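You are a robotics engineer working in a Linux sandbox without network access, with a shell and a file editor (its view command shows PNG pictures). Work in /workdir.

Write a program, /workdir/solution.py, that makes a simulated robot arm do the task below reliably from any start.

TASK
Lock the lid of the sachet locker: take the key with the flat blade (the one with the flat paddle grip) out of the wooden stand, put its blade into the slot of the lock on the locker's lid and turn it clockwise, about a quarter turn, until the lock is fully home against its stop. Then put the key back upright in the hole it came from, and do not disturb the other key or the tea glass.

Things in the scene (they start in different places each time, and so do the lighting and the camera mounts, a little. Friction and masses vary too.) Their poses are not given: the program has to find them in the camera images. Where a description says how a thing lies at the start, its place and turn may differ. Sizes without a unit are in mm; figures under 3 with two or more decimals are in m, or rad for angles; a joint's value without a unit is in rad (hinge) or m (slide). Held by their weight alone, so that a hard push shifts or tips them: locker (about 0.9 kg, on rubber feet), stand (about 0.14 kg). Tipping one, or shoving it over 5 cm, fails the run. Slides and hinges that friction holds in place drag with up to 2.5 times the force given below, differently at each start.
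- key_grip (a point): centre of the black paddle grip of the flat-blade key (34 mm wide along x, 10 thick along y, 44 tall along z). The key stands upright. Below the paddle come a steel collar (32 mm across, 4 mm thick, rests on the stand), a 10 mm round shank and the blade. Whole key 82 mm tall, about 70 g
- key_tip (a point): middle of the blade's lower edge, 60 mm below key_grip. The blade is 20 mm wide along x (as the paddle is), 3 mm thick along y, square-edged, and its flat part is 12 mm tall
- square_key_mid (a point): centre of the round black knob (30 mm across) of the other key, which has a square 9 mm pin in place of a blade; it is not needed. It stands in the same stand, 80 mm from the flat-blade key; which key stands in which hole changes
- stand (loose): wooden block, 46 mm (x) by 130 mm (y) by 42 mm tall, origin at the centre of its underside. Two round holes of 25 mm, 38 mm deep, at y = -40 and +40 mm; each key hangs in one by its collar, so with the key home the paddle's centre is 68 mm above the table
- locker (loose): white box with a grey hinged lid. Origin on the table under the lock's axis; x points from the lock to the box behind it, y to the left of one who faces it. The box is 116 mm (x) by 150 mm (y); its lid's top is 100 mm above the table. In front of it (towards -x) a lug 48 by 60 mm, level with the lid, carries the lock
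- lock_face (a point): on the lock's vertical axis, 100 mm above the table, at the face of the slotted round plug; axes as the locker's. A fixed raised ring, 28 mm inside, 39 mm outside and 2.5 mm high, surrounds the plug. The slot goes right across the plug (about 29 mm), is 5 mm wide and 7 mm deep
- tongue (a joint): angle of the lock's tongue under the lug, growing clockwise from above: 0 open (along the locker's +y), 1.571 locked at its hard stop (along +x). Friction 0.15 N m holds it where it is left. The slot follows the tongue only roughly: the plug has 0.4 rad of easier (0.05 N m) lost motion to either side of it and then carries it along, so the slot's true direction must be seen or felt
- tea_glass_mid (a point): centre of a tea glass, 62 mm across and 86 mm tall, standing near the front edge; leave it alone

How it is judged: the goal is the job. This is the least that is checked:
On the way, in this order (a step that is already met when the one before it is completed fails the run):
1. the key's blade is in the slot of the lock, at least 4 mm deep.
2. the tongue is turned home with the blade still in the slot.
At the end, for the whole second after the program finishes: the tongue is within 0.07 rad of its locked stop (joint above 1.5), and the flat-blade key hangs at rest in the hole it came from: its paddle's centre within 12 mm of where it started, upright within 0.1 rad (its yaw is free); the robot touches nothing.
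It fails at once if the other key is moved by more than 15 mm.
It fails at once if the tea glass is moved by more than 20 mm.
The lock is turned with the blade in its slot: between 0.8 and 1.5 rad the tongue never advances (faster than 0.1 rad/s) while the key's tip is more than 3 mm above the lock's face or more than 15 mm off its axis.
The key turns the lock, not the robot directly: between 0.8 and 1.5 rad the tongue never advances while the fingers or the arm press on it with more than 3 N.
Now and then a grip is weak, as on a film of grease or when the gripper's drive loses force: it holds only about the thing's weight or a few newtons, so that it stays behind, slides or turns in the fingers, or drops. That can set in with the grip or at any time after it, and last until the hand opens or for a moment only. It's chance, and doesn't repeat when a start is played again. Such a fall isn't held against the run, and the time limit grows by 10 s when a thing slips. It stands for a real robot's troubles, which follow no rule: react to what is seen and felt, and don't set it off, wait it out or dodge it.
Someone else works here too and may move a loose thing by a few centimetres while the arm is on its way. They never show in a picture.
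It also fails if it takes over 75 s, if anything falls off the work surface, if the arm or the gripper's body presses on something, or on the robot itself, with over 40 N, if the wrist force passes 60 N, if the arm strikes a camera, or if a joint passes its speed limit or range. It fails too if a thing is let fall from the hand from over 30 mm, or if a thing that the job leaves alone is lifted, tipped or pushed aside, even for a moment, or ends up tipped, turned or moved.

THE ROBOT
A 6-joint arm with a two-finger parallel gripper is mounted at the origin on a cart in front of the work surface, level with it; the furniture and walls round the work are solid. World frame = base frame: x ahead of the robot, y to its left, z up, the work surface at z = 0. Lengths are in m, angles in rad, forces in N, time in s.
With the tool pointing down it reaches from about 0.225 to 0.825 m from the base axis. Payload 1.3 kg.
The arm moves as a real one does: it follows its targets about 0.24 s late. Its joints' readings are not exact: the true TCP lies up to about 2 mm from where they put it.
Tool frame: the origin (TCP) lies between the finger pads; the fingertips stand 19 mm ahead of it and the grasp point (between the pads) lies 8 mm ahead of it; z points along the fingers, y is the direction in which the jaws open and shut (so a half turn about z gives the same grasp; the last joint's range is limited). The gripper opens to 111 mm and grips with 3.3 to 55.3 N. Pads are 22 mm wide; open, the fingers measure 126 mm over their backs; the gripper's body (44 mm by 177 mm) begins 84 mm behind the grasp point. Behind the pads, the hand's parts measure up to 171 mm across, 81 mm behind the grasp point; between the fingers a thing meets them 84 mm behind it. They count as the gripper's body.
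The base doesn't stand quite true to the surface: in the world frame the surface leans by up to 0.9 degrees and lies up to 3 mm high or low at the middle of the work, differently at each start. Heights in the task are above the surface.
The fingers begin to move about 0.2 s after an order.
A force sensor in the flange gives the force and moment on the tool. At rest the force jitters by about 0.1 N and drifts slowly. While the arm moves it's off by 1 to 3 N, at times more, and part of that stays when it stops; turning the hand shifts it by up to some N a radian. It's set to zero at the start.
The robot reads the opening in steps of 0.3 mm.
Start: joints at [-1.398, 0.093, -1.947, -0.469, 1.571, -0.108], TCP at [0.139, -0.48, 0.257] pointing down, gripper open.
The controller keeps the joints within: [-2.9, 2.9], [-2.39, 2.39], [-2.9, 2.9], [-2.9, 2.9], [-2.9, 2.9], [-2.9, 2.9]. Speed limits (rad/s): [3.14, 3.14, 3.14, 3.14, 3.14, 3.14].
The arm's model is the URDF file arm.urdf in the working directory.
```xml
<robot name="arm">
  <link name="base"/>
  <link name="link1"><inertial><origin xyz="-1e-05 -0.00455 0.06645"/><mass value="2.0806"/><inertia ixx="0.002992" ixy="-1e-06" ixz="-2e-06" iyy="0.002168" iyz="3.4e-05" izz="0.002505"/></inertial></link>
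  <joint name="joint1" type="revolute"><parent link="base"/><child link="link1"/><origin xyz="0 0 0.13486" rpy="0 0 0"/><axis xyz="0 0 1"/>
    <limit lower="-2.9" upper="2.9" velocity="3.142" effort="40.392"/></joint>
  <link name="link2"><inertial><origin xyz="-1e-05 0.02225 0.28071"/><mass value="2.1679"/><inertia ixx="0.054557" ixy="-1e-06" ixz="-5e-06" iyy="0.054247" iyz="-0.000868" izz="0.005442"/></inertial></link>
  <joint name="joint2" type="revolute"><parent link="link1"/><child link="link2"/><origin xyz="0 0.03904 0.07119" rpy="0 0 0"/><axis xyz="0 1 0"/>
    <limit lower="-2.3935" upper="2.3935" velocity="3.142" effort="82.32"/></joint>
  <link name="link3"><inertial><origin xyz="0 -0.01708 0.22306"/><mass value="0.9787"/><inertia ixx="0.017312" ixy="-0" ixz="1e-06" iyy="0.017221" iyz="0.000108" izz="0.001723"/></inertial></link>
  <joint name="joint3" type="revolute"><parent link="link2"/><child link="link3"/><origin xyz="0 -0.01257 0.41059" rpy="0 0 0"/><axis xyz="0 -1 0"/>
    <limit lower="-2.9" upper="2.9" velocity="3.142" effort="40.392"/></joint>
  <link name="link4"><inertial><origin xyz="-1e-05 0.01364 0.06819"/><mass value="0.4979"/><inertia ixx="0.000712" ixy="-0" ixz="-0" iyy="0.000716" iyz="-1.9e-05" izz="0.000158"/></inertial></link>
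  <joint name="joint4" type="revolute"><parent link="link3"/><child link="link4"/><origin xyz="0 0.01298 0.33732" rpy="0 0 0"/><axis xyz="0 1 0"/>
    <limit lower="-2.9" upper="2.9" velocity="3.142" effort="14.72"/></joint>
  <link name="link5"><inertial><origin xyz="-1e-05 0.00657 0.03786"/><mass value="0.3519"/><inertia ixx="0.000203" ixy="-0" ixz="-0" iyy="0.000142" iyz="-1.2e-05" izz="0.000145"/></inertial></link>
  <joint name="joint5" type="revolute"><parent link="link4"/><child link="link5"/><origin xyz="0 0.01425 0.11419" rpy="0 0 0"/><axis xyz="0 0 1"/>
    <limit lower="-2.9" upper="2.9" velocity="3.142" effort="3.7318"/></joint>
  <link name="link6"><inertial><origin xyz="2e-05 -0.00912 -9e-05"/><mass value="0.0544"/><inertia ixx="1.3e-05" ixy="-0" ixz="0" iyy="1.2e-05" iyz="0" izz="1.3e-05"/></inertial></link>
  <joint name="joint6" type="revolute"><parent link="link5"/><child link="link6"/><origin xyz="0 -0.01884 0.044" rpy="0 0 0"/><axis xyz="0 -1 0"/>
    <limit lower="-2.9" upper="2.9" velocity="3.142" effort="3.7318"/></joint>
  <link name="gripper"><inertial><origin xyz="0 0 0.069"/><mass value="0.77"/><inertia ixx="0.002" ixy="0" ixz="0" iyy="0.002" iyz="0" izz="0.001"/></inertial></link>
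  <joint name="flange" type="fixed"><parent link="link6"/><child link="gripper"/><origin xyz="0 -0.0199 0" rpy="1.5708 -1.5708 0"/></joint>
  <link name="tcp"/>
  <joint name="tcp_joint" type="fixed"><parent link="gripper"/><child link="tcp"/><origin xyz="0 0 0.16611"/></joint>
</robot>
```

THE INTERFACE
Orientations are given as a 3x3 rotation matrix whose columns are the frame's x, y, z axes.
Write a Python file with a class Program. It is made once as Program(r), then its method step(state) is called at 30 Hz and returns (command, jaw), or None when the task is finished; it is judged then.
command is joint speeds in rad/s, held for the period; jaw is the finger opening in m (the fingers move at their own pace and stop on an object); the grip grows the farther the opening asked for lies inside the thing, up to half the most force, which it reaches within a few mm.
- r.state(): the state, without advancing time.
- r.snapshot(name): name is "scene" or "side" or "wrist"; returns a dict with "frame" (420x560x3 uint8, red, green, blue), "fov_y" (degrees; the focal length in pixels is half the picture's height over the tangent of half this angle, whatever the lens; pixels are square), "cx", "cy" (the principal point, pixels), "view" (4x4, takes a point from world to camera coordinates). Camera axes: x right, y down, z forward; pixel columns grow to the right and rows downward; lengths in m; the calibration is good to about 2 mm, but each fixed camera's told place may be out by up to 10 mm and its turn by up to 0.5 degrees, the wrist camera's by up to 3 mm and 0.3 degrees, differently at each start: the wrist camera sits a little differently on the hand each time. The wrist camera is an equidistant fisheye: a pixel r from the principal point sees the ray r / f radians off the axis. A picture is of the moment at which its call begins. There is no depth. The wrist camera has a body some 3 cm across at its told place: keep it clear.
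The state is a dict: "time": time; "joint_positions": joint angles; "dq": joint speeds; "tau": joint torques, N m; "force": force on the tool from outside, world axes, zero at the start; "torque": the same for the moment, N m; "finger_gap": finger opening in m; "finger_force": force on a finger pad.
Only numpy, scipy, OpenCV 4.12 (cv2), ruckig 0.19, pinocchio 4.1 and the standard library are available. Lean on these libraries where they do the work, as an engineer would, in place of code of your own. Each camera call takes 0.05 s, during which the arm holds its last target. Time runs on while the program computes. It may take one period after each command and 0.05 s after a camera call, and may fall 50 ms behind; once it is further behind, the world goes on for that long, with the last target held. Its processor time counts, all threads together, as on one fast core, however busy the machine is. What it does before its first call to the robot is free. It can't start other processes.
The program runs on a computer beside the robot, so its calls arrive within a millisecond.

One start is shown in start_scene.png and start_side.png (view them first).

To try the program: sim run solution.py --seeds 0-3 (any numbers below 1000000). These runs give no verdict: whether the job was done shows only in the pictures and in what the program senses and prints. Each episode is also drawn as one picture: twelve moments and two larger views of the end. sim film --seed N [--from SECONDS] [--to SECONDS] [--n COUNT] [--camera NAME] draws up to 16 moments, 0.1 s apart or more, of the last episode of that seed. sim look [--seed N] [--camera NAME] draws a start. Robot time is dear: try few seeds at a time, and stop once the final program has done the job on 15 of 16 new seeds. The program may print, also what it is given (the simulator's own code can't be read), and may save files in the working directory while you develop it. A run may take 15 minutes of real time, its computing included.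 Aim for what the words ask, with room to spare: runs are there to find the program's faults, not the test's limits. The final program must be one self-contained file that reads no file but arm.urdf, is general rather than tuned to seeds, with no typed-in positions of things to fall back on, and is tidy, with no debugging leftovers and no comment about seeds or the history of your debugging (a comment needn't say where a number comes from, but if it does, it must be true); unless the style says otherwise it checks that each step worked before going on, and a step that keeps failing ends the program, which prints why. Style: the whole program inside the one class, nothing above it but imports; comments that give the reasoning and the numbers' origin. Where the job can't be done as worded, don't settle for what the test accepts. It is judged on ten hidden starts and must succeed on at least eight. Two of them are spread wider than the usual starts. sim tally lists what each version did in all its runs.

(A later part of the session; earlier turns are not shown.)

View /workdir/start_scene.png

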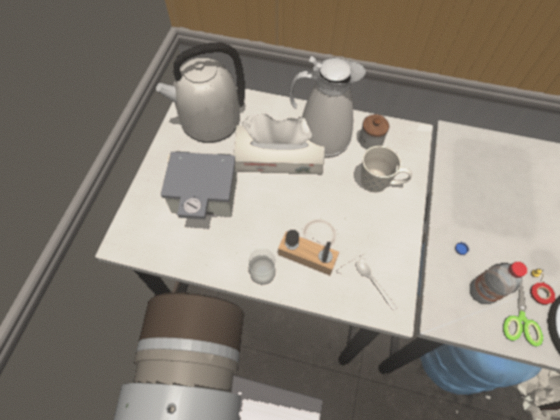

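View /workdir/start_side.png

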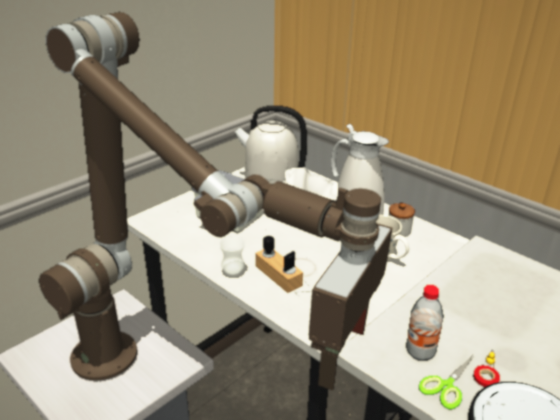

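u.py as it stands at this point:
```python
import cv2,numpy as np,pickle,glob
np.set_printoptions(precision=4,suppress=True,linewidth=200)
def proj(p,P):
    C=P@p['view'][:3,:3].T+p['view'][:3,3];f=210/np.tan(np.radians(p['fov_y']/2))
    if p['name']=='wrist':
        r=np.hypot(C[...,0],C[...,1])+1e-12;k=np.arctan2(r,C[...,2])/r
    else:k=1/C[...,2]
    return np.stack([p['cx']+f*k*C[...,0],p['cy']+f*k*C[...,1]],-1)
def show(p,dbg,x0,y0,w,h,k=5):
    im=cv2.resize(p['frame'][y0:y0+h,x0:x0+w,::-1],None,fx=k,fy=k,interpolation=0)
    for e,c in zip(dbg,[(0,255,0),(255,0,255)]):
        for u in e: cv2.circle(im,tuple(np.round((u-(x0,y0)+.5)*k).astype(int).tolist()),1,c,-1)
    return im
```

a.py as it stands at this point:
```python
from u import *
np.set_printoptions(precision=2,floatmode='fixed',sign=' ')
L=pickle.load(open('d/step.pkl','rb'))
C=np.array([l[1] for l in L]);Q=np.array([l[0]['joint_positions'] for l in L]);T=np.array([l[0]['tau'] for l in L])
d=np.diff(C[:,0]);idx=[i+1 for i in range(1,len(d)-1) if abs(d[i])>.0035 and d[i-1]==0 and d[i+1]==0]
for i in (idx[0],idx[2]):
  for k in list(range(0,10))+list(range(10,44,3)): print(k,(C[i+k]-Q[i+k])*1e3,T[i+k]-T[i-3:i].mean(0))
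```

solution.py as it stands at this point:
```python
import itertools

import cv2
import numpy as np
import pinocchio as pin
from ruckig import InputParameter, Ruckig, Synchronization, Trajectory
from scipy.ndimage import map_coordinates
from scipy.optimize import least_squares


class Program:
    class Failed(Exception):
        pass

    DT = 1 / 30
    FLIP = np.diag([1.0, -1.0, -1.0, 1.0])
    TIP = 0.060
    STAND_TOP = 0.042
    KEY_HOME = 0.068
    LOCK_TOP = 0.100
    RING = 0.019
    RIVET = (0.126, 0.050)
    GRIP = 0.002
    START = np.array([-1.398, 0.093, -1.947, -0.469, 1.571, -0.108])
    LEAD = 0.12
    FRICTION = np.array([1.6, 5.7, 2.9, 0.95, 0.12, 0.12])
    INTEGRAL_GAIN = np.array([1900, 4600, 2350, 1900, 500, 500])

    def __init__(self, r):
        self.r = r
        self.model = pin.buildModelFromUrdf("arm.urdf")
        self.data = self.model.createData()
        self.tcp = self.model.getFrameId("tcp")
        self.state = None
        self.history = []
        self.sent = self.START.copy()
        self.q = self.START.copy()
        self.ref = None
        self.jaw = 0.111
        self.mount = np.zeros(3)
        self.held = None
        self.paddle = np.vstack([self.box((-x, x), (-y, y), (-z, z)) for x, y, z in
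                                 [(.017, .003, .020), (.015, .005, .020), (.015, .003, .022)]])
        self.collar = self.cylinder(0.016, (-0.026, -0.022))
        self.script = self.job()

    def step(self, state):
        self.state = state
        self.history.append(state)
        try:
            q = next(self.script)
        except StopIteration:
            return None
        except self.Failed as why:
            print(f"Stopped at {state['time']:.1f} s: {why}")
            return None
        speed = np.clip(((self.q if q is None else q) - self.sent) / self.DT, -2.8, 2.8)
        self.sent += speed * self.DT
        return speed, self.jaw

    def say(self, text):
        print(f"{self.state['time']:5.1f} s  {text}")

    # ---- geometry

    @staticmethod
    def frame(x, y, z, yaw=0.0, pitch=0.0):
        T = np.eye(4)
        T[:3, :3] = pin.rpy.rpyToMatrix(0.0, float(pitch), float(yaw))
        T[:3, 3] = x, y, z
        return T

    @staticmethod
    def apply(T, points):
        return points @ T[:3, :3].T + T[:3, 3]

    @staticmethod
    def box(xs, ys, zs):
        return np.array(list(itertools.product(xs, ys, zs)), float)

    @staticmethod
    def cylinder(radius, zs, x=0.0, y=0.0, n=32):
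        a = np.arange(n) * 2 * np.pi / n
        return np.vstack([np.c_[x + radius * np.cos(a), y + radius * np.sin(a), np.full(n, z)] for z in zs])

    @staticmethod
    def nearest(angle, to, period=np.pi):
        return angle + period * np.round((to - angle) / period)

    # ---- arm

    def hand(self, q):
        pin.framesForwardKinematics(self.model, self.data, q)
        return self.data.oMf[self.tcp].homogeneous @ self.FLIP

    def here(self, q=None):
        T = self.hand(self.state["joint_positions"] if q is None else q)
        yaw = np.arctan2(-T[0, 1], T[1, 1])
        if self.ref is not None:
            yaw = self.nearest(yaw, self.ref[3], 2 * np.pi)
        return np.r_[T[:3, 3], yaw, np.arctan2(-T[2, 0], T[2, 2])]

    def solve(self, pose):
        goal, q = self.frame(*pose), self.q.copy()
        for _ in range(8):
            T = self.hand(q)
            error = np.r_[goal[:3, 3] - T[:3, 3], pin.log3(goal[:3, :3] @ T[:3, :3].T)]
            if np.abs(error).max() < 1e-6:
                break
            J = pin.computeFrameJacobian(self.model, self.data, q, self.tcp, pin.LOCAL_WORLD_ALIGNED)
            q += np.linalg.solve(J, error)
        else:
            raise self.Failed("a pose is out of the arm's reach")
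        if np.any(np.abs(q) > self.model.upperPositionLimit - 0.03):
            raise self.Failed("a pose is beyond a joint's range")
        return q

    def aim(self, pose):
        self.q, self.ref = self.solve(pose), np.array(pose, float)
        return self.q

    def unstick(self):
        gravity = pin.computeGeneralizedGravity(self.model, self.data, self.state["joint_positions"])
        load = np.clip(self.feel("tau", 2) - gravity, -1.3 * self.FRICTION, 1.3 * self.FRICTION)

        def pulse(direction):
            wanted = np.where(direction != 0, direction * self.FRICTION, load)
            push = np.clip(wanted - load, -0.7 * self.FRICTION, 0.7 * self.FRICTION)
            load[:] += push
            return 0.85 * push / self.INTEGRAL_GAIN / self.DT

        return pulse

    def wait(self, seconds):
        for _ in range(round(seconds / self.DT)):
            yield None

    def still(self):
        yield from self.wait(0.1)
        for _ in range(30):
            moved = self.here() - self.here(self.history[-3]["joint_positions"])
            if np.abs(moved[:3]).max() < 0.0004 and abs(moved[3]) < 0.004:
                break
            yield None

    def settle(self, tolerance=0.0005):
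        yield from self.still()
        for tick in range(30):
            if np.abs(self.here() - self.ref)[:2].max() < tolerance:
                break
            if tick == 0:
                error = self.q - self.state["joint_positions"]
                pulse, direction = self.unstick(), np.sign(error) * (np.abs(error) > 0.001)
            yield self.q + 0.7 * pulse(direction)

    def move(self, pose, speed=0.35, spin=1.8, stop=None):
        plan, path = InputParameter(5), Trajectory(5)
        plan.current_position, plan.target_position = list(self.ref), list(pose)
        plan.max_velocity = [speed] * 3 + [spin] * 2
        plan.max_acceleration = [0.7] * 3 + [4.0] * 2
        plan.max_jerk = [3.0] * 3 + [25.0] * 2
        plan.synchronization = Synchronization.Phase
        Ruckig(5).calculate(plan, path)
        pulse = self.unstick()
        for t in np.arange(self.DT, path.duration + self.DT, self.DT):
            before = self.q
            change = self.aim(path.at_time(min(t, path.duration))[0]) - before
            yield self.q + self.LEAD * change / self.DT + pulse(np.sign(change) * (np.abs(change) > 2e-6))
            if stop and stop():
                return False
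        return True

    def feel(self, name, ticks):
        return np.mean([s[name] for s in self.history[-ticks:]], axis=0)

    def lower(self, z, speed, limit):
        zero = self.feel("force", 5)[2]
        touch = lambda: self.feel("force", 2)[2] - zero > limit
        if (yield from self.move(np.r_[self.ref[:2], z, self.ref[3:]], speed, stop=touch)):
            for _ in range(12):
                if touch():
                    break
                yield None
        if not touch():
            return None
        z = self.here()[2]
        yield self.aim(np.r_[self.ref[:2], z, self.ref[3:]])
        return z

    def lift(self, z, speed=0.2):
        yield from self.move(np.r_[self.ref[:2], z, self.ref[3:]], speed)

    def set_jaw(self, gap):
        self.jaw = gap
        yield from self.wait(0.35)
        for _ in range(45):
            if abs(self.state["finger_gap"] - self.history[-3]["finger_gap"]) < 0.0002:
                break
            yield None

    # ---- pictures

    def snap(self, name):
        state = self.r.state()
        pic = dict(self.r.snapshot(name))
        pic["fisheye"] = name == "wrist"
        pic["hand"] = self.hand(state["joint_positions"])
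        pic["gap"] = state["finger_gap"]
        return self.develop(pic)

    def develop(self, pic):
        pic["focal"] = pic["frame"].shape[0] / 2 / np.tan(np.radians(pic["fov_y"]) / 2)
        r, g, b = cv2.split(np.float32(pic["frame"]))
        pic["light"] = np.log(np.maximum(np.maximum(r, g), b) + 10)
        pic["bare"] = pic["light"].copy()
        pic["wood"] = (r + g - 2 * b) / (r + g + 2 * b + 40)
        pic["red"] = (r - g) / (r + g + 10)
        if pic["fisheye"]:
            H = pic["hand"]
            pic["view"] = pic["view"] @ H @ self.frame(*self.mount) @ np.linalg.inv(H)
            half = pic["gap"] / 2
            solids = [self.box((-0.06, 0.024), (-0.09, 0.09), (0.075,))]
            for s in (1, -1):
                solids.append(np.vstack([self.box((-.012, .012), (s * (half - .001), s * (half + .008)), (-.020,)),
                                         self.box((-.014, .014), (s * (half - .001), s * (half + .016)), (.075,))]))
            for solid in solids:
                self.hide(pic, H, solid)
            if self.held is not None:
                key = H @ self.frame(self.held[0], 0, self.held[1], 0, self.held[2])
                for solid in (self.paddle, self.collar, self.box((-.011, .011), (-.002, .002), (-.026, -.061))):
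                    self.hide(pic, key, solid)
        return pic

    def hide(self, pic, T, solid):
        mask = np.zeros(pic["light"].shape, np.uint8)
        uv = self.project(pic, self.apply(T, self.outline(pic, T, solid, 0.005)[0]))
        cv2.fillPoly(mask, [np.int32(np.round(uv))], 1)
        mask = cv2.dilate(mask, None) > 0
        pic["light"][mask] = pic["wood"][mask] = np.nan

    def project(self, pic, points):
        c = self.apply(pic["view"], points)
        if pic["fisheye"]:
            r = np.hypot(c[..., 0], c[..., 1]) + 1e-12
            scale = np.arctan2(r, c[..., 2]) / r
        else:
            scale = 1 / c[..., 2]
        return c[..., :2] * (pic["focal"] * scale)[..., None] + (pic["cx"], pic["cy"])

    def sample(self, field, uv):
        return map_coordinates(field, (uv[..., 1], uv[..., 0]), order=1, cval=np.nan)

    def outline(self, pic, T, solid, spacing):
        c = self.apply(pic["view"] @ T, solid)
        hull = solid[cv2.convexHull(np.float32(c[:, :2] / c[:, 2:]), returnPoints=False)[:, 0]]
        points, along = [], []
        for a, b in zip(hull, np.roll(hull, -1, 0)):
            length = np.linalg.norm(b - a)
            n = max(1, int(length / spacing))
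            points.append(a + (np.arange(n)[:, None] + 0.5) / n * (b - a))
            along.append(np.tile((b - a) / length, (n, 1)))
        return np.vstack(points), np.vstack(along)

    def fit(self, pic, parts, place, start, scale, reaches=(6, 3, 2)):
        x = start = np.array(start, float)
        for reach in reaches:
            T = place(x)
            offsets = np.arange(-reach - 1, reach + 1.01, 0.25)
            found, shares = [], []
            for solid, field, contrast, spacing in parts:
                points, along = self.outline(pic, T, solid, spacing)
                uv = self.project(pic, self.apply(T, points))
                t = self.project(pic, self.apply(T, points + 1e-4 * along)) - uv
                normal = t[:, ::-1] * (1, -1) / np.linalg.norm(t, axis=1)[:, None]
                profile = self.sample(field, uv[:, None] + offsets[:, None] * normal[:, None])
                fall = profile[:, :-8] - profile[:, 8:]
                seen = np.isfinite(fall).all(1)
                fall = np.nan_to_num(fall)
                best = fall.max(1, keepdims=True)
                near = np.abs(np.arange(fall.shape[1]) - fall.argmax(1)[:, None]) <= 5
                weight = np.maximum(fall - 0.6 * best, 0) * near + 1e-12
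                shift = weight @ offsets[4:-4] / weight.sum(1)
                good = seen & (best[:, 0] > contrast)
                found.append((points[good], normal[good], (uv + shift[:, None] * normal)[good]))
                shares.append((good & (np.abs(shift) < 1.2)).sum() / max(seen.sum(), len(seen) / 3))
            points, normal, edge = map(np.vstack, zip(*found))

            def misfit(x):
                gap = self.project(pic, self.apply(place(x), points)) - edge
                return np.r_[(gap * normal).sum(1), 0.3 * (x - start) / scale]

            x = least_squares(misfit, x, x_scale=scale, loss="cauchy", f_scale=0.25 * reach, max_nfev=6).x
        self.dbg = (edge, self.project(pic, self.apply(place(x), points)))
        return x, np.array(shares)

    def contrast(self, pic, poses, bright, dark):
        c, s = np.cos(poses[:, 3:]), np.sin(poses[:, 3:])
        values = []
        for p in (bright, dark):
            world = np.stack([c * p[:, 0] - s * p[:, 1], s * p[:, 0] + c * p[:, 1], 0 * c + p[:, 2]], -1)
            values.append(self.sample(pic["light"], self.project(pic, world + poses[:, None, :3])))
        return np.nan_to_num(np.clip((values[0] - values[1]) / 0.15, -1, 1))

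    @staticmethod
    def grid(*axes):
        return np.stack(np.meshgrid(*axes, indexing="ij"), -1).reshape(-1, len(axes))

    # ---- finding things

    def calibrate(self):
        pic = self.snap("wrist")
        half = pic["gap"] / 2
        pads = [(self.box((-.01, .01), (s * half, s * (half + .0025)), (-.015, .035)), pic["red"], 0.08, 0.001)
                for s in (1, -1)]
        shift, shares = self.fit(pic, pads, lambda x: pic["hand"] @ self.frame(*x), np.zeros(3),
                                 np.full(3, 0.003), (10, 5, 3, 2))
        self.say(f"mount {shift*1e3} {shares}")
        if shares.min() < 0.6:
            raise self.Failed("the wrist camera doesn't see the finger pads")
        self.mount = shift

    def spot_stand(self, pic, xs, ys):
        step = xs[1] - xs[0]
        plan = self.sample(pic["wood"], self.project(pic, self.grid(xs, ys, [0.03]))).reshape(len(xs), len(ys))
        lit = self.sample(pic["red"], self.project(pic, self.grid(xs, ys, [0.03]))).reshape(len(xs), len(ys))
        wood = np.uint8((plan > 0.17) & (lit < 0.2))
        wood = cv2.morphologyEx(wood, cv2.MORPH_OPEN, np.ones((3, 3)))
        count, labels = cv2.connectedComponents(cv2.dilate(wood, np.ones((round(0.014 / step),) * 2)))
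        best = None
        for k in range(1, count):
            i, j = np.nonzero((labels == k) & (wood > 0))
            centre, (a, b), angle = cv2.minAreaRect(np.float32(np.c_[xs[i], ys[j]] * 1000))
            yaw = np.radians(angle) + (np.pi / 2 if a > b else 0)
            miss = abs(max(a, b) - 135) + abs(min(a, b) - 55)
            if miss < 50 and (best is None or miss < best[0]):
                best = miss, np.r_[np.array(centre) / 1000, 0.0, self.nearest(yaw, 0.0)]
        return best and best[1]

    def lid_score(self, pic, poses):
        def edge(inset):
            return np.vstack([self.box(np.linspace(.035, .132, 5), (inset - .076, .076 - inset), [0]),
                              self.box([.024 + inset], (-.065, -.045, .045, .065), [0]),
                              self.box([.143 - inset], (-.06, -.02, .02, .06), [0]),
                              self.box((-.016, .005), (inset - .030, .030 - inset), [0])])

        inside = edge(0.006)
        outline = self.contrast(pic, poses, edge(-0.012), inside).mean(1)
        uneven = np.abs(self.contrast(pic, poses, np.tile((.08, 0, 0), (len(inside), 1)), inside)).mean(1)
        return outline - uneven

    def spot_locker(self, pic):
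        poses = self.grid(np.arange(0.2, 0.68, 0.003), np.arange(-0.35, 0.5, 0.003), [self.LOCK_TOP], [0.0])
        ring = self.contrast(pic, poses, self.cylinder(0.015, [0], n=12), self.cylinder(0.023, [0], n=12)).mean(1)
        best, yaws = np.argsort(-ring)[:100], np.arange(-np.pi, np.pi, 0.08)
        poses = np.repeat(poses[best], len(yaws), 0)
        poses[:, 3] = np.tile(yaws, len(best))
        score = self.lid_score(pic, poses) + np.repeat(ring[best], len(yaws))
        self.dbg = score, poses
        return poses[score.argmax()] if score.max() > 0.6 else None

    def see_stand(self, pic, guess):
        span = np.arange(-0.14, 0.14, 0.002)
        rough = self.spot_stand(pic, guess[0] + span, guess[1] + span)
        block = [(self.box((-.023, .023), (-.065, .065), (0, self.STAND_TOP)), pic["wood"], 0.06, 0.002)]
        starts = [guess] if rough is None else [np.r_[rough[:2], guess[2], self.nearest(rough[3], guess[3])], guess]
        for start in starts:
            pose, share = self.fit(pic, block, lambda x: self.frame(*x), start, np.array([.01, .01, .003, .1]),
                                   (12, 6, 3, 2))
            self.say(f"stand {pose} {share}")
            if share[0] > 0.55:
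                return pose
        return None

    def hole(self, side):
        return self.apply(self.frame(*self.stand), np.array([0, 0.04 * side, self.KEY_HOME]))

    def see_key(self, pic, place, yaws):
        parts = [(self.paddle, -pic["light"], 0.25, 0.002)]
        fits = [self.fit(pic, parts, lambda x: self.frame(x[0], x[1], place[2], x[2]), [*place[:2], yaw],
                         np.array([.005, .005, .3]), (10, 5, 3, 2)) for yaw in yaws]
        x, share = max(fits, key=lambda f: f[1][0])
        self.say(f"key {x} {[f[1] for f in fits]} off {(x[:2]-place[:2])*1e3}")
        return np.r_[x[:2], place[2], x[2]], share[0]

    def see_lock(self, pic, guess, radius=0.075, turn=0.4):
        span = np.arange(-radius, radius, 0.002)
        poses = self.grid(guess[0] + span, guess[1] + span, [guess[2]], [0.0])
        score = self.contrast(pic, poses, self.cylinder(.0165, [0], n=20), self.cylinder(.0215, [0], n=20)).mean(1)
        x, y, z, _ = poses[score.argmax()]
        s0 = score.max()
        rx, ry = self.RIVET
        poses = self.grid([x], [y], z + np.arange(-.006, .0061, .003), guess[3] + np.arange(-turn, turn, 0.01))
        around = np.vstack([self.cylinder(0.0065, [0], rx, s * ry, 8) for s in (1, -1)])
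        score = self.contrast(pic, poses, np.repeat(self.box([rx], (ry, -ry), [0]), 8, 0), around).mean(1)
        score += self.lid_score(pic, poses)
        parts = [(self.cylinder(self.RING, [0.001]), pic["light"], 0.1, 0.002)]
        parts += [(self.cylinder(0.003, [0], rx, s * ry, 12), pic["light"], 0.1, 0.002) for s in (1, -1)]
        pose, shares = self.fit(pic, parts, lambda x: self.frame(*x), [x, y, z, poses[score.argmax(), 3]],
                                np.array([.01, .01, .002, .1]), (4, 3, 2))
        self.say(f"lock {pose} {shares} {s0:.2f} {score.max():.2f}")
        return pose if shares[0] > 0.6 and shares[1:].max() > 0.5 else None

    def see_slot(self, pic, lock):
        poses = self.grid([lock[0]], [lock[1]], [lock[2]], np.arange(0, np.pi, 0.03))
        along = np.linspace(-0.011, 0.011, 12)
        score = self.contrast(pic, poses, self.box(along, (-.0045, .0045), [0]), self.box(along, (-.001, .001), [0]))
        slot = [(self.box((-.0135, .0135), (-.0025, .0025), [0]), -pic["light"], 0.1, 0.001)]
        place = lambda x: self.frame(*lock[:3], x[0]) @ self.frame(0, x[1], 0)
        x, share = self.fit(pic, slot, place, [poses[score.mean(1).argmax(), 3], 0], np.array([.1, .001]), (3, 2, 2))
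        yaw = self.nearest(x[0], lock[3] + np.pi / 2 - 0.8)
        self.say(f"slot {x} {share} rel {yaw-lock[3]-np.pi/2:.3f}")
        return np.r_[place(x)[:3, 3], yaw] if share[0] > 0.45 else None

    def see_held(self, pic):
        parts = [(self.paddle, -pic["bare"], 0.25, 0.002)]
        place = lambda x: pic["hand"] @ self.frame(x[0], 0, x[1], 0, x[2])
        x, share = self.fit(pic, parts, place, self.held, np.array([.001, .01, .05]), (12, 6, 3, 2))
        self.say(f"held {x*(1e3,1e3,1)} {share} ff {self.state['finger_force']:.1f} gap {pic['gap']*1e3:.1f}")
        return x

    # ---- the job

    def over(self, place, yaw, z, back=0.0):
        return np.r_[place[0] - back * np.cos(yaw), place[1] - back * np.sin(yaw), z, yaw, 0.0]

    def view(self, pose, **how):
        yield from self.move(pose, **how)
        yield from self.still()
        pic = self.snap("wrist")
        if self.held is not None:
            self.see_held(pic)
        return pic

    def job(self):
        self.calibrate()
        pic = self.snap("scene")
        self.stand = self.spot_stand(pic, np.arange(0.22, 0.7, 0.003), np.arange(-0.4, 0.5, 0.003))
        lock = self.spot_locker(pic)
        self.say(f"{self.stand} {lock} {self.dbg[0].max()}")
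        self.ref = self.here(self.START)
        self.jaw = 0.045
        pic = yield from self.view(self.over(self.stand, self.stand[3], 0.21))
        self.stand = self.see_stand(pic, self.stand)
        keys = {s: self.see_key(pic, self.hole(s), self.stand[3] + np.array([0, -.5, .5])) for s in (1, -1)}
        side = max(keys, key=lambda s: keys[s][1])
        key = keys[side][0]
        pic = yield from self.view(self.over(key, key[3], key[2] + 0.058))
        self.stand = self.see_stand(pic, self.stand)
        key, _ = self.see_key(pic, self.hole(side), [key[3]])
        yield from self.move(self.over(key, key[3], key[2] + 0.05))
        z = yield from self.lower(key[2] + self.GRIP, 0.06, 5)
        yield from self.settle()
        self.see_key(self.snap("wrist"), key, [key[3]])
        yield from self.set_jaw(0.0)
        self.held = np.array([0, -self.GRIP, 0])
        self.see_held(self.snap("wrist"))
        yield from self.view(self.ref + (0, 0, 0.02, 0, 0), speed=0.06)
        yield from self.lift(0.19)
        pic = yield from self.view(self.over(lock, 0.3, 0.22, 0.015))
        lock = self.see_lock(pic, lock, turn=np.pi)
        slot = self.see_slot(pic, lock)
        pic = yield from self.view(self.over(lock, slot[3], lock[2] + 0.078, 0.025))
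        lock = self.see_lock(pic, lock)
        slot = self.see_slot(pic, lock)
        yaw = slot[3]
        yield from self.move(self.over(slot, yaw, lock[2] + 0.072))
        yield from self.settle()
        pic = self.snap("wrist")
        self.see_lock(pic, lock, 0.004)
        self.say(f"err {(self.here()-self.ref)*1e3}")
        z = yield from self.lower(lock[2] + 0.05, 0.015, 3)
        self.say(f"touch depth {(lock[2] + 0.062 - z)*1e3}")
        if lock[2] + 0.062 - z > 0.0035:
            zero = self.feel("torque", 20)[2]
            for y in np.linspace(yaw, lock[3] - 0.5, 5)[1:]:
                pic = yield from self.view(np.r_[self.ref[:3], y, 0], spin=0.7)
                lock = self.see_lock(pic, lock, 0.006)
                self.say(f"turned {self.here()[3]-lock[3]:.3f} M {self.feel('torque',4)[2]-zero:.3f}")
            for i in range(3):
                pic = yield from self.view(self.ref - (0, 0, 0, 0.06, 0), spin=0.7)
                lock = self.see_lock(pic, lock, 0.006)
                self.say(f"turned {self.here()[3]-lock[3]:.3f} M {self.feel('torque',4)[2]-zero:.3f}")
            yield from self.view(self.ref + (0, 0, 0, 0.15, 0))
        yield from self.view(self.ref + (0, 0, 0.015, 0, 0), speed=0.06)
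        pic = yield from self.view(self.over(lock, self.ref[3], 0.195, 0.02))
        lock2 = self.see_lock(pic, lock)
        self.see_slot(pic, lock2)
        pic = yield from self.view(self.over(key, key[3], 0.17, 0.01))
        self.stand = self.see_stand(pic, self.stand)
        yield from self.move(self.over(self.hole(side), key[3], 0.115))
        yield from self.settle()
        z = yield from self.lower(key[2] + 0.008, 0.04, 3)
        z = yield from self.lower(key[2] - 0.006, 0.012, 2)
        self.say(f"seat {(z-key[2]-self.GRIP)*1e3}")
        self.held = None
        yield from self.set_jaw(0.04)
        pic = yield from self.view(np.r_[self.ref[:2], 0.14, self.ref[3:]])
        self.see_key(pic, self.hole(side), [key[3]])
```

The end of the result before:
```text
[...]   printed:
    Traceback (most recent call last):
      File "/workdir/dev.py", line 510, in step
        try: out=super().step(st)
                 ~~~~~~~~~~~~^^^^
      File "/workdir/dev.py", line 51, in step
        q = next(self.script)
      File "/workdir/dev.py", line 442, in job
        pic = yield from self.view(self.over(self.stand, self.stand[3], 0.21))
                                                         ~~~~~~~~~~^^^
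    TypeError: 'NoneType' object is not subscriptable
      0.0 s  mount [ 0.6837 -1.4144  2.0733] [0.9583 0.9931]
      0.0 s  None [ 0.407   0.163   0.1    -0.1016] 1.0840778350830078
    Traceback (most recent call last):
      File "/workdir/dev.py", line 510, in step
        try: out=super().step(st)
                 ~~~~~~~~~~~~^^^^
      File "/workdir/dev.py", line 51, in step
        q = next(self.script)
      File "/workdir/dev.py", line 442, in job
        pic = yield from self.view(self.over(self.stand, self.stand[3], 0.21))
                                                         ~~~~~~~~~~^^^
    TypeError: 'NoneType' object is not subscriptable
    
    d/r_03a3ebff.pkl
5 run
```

```bash
cd /workdir; mkdir -p sc; for s in $(seq 1 48); do f=$(sim look --seed $s --camera scene | cut -d' ' -f2); cp $f sc/$s.png; done; cat > a.py <<'E'
from u import *
import solution
s=solution.Program(None)
ims=[]
for f in ['d/r_03954b9f.pkl','d/r_03a3ebff.pkl','d/r_03853ba8.pkl','d/r_04136268.pkl']:
    P,L=pickle.load(open(f,'rb'));p=s.develop(dict(P[1]));print(np.linalg.inv(p['view'])[:3].ravel(),p['fov_y'],p['cx'],p['cy'])
    xs,ys=np.arange(.9,.15,-.002),np.arange(.55,-.5,-.002)
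    uv=s.project(p,s.grid(xs,ys,[.03])).reshape(len(xs),len(ys),2).astype('f4')
    o=cv2.remap(p['frame'][...,::-1].copy(),uv[...,0],uv[...,1],1)
    w=cv2.remap(p['wood'],uv[...,0],uv[...,1],1);r=cv2.remap(p['red'],uv[...,0],uv[...,1],1)
    ims.append(np.hstack([o,np.dstack([w*0,(w>.17)*255,(r>.2)*255]).astype('u1'),np.dstack([np.clip(w*600+50,0,255)]*3).astype('u1')]))
cv2.imwrite('m.png',np.vstack(ims))
E
python3 a.py
```

View /workdir/m.png

```text
[ 0.2377 -0.8585  0.4543  0.084  -0.9713 -0.2115  0.1085 -0.0874  0.0029 -0.4671 -0.8842  0.9288] 53.886092143679505 279.9443292321207 203.93349578863922
[ 0.229  -0.8556  0.4642  0.0934 -0.9733 -0.1936  0.1232 -0.0861 -0.0155 -0.48   -0.8771  0.9291] 53.886092143679505 279.9443292321207 203.93349578863922
[ 0.2348 -0.8336  0.4999  0.0739 -0.9719 -0.1921  0.1362 -0.0963 -0.0175 -0.5178 -0.8553  0.8951] 53.886092143679505 279.9443292321207 203.93349578863922
[ 0.2626 -0.8418  0.4716  0.0939 -0.9649 -0.2251  0.1355 -0.0946 -0.0079 -0.4907 -0.8713  0.9017] 53.886092143679505 279.9443292321207 203.93349578863922
```

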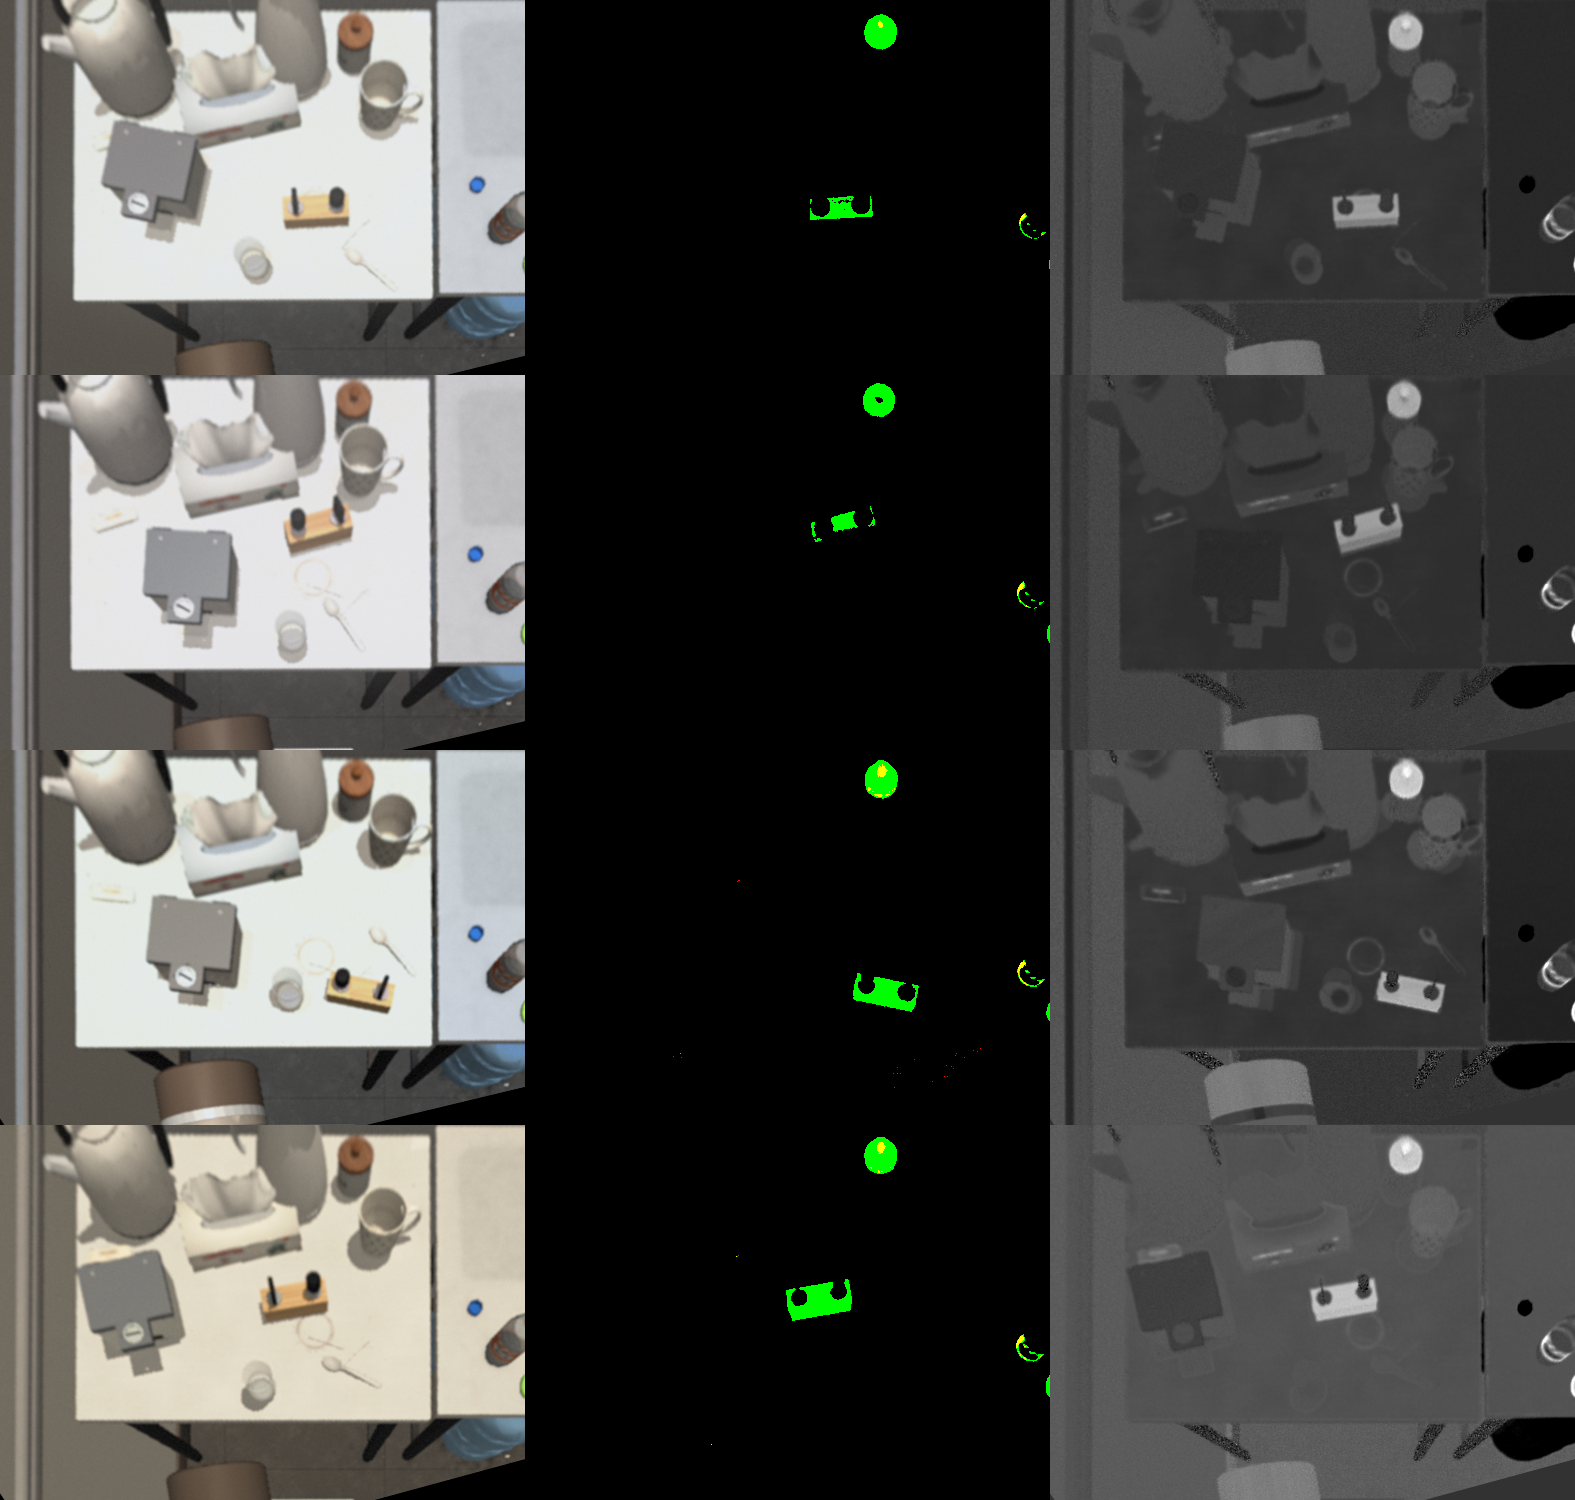

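```bash
cd /workdir; cat > ed.py <<'E'
s=open('solution.py').read()
def rep(a,b):
    global s
    assert s.count(a)==1,(a,s.count(a));s=s.replace(a,b)
def cut(a,b,new):
    global s
    i=s.index(a);j=s.index(b,i) if b else len(s);s=s[:i]+new+s[j:]
def save(): open('solution.py','w').write(s)
E
python3 - <<'E'
exec(open('ed.py').read())
cut("        lit = self.sample","        wood = cv2.morph","        wood = np.uint8(plan > np.nanmedian(plan) + 0.11)\n")
rep("def contrast(self, pic, poses, bright, dark):","def contrast(self, pic, poses, bright, dark, full=0.15):")
rep("/ 0.15, -1, 1))","/ full, -1, 1))")
cut("        ring = self.contrast(pic, poses, self.cylinder(0.015","        best, yaws","""        ring = self.contrast(pic, poses, self.cylinder(0.014, [0], n=12), self.cylinder(0.023, [0], n=12), 0.3)
        ring = ring.mean(1) - ring.std(1)
""")
rep("outline = self.contrast(pic, poses, edge(-0.012), inside)","outline = self.contrast(pic, poses, edge(-0.012), inside, 0.4)")
save()
E
cat > a.py <<'E'
from u import *
import solution,time
s=solution.Program(None)
P,L=pickle.load(open('d/r_03a3ebff.pkl','rb'));ims=[]
for k in range(1,49):
    p=s.develop(dict(P[1],frame=cv2.imread(f'sc/{k}.png')[...,::-1].copy()));t=time.time()
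    st=s.spot_stand(p,np.arange(0.22, 0.7, 0.003), np.arange(-0.4, 0.5, 0.003));lk=s.spot_locker(p);sc,po=s.dbg
    far=np.linalg.norm(po[:,:2]-po[sc.argmax(),:2],axis=1)>.02
    print(k,st,lk,'%.2f %.2f %.2f'%(sc.max(),sc[far].max() if far.any() else -9,time.time()-t))
    im=p['frame'][...,::-1].copy()
    for q,b in ((st,s.box((-.023,.023),(-.065,.065),[.042])),(lk,np.r_[s.box((.024,.143),(-.076,.076),[0]),[[0,0,0]]])):
        if q is not None:
            for u in s.project(p,s.apply(s.frame(*q),b)):cv2.circle(im,tuple(u.round().astype(int).tolist()),2,(0,0,255),-1)
    ims.append(im[110:320,110:430])
cv2.imwrite('m.png',np.vstack([np.hstack(ims[i:i+6]) for i in range(0,48,6)]))
E
python3 a.py
```

View /workdir/m.png

```text
1 [ 0.5511 -0.0398  0.      0.1355] [0.464  0.265  0.1    0.1384] 1.14 0.43 0.21
2 [ 0.5559 -0.0535  0.     -0.2692] [ 0.494   0.292   0.1    -0.2616] 0.80 0.43 0.18
3 [ 0.4394 -0.0345  0.     -0.0624] [ 0.413   0.235   0.1    -0.1016] 0.70 0.35 0.16
4 [ 0.5005 -0.064   0.      0.    ] [ 0.488   0.268   0.1    -0.1816] 0.89 0.50 0.16
5 [ 0.4061 -0.1738  0.     -0.203 ] [ 0.41    0.163   0.1    -0.1816] 0.89 0.30 0.17
6 [ 0.5941 -0.0877  0.      0.2663] [ 0.41    0.163   0.1    -0.1016] 0.86 0.18 0.16
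7 [ 0.4563 -0.1694  0.     -0.273 ] [ 0.35    0.298   0.1    -0.1816] 1.05 0.17 0.17
8 [ 0.4915 -0.1502  0.     -0.5191] [0.407  0.277  0.1    0.0584] 0.70 0.31 0.18
9 [0.5865 0.0349 0.     0.2187] None 0.48 0.14 0.15
10 [ 0.488  -0.1698  0.      0.2355] [ 0.455   0.184   0.1    -0.2616] 1.32 0.27 0.15
11 [0.514  0.0275 0.     0.    ] [ 0.395   0.304   0.1    -0.3416] 1.19 0.26 0.15
12 [ 0.6363 -0.0253  0.      0.0689] [ 0.449   0.253   0.1    -0.1816] 0.69 0.27 0.16
13 [ 0.5331  0.0183  0.     -0.2187] [ 0.473   0.232   0.1    -0.1816] 0.96 0.35 0.16
14 [ 0.5178 -0.041   0.     -0.0357] [0.419  0.187  0.1    0.1384] 1.20 0.32 0.16
15 [ 0.5034 -0.2046  0.     -0.6435] [ 0.413   0.241   0.1    -0.2616] 1.02 0.33 0.15
16 [ 0.4917 -0.0355  0.      0.6202] [ 0.449   0.256   0.1    -0.1816] 1.00 0.40 0.16
17 [ 0.5521 -0.0879  0.      0.1244] [ 0.434   0.196   0.1    -0.1816] 1.16 0.19 0.16
18 [ 0.5652 -0.0813  0.      0.3456] [ 0.434   0.283   0.1    -0.2616] 1.08 0.31 0.15
19 [0.4406 0.001  0.     0.0713] [ 0.488   0.319   0.1    -0.3416] 0.90 0.30 0.15
20 [ 0.5437 -0.2206  0.      0.4845] [ 0.359   0.274   0.1    -0.0216] 1.56 0.11 0.15
21 [ 0.5973 -0.1212  0.     -0.8288] [ 0.464   0.148   0.1    -0.3416] 0.83 0.16 0.15
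22 [ 0.4596 -0.0866  0.      0.245 ] [ 0.431   0.241   0.1    -0.0216] 1.09 0.27 0.15
23 [ 0.5767 -0.1339  0.     -0.6435] [ 0.515   0.304   0.1    -0.3416] 1.05 0.33 0.15
24 [ 0.5681 -0.1345  0.     -0.0416] None 0.60 0.31 0.15
25 [ 0.5059 -0.0917  0.     -0.1206] None 0.59 0.09 0.16
26 [ 0.5809 -0.1928  0.     -0.2783] [0.476  0.292  0.1    0.0584] 1.08 0.28 0.15
27 [ 0.6035 -0.1191  0.     -0.2783] [ 0.449   0.289   0.1    -0.1016] 0.76 0.23 0.15
28 [ 0.4972 -0.0105  0.      0.5633] [ 0.395   0.277   0.1    -0.2616] 1.21 0.15 0.15
29 [ 0.4578 -0.1466  0.     -0.4229] [ 0.35    0.316   0.1    -0.1016] 1.00 0.40 0.15
30 [ 0.515   0.0684  0.     -0.2783] [0.377  0.301  0.1    0.0584] 1.05 0.20 0.15
31 [ 0.5013 -0.1925  0.     -0.588 ] [ 0.473   0.037   0.1    -0.1016] 0.67 0.28 0.15
32 [ 0.5846 -0.1477  0.      0.2709] [ 0.416   0.196   0.1    -0.1016] 1.00 0.50 0.15
33 [ 0.523 -0.166  0.     0.   ] [ 0.467   0.262   0.1    -0.1816] 1.10 0.20 0.15
34 [ 0.5605 -0.0895  0.      0.    ] [ 0.416   0.283   0.1    -0.1016] 1.10 0.35 0.15
35 [ 0.4498 -0.0849  0.      0.2838] [0.464  0.136  0.1    0.2184] 0.91 0.15 0.15
36 [ 0.6167 -0.2063  0.      0.3588] [ 0.473   0.142   0.1    -0.1016] 0.83 0.20 0.15
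37 [ 0.4055 -0.1682  0.     -0.7354] [ 0.521   0.286   0.1    -2.9016] 0.67 0.46 0.15
38 [ 0.6131 -0.0436  0.      0.1974] [0.485  0.28   0.1    0.0584] 0.98 0.21 0.15
39 [ 0.5261 -0.0023  0.     -0.5191] [ 0.515   0.328   0.1    -0.9816] 0.70 0.28 0.15
40 [ 0.5408 -0.1091  0.     -0.4089] [ 0.428   0.19    0.1    -0.3416] 0.64 0.10 0.15
41 [ 0.5757 -0.0318  0.      0.3948] [ 0.413   0.325   0.1    -0.7416] 0.75 0.42 0.15
42 [ 0.6455 -0.0741  0.      0.0416] [0.494  0.151  0.1    0.0584] 0.85 0.19 0.17
43 [ 0.4947 -0.0503  0.     -0.3948] [0.461  0.208  0.1    0.0584] 0.89 0.33 0.15
44 [ 0.505 -0.163  0.     0.   ] [0.371  0.301  0.1    0.1384] 0.74 0.21 0.15
45 [ 0.4819 -0.1678  0.      0.1419] [0.461  0.103  0.1    0.0584] 0.88 0.66 0.15
46 [ 0.5012 -0.1759  0.      0.3805] [ 0.479   0.067   0.1    -0.0216] 1.15 0.46 0.15
47 [ 0.5613 -0.0322  0.      0.7328] [ 0.413   0.202   0.1    -0.2616] 0.87 0.36 0.15
48 [ 0.5983 -0.1117  0.     -0.3488] [0.431  0.136  0.1    0.0584] 0.98 0.14 0.15
```

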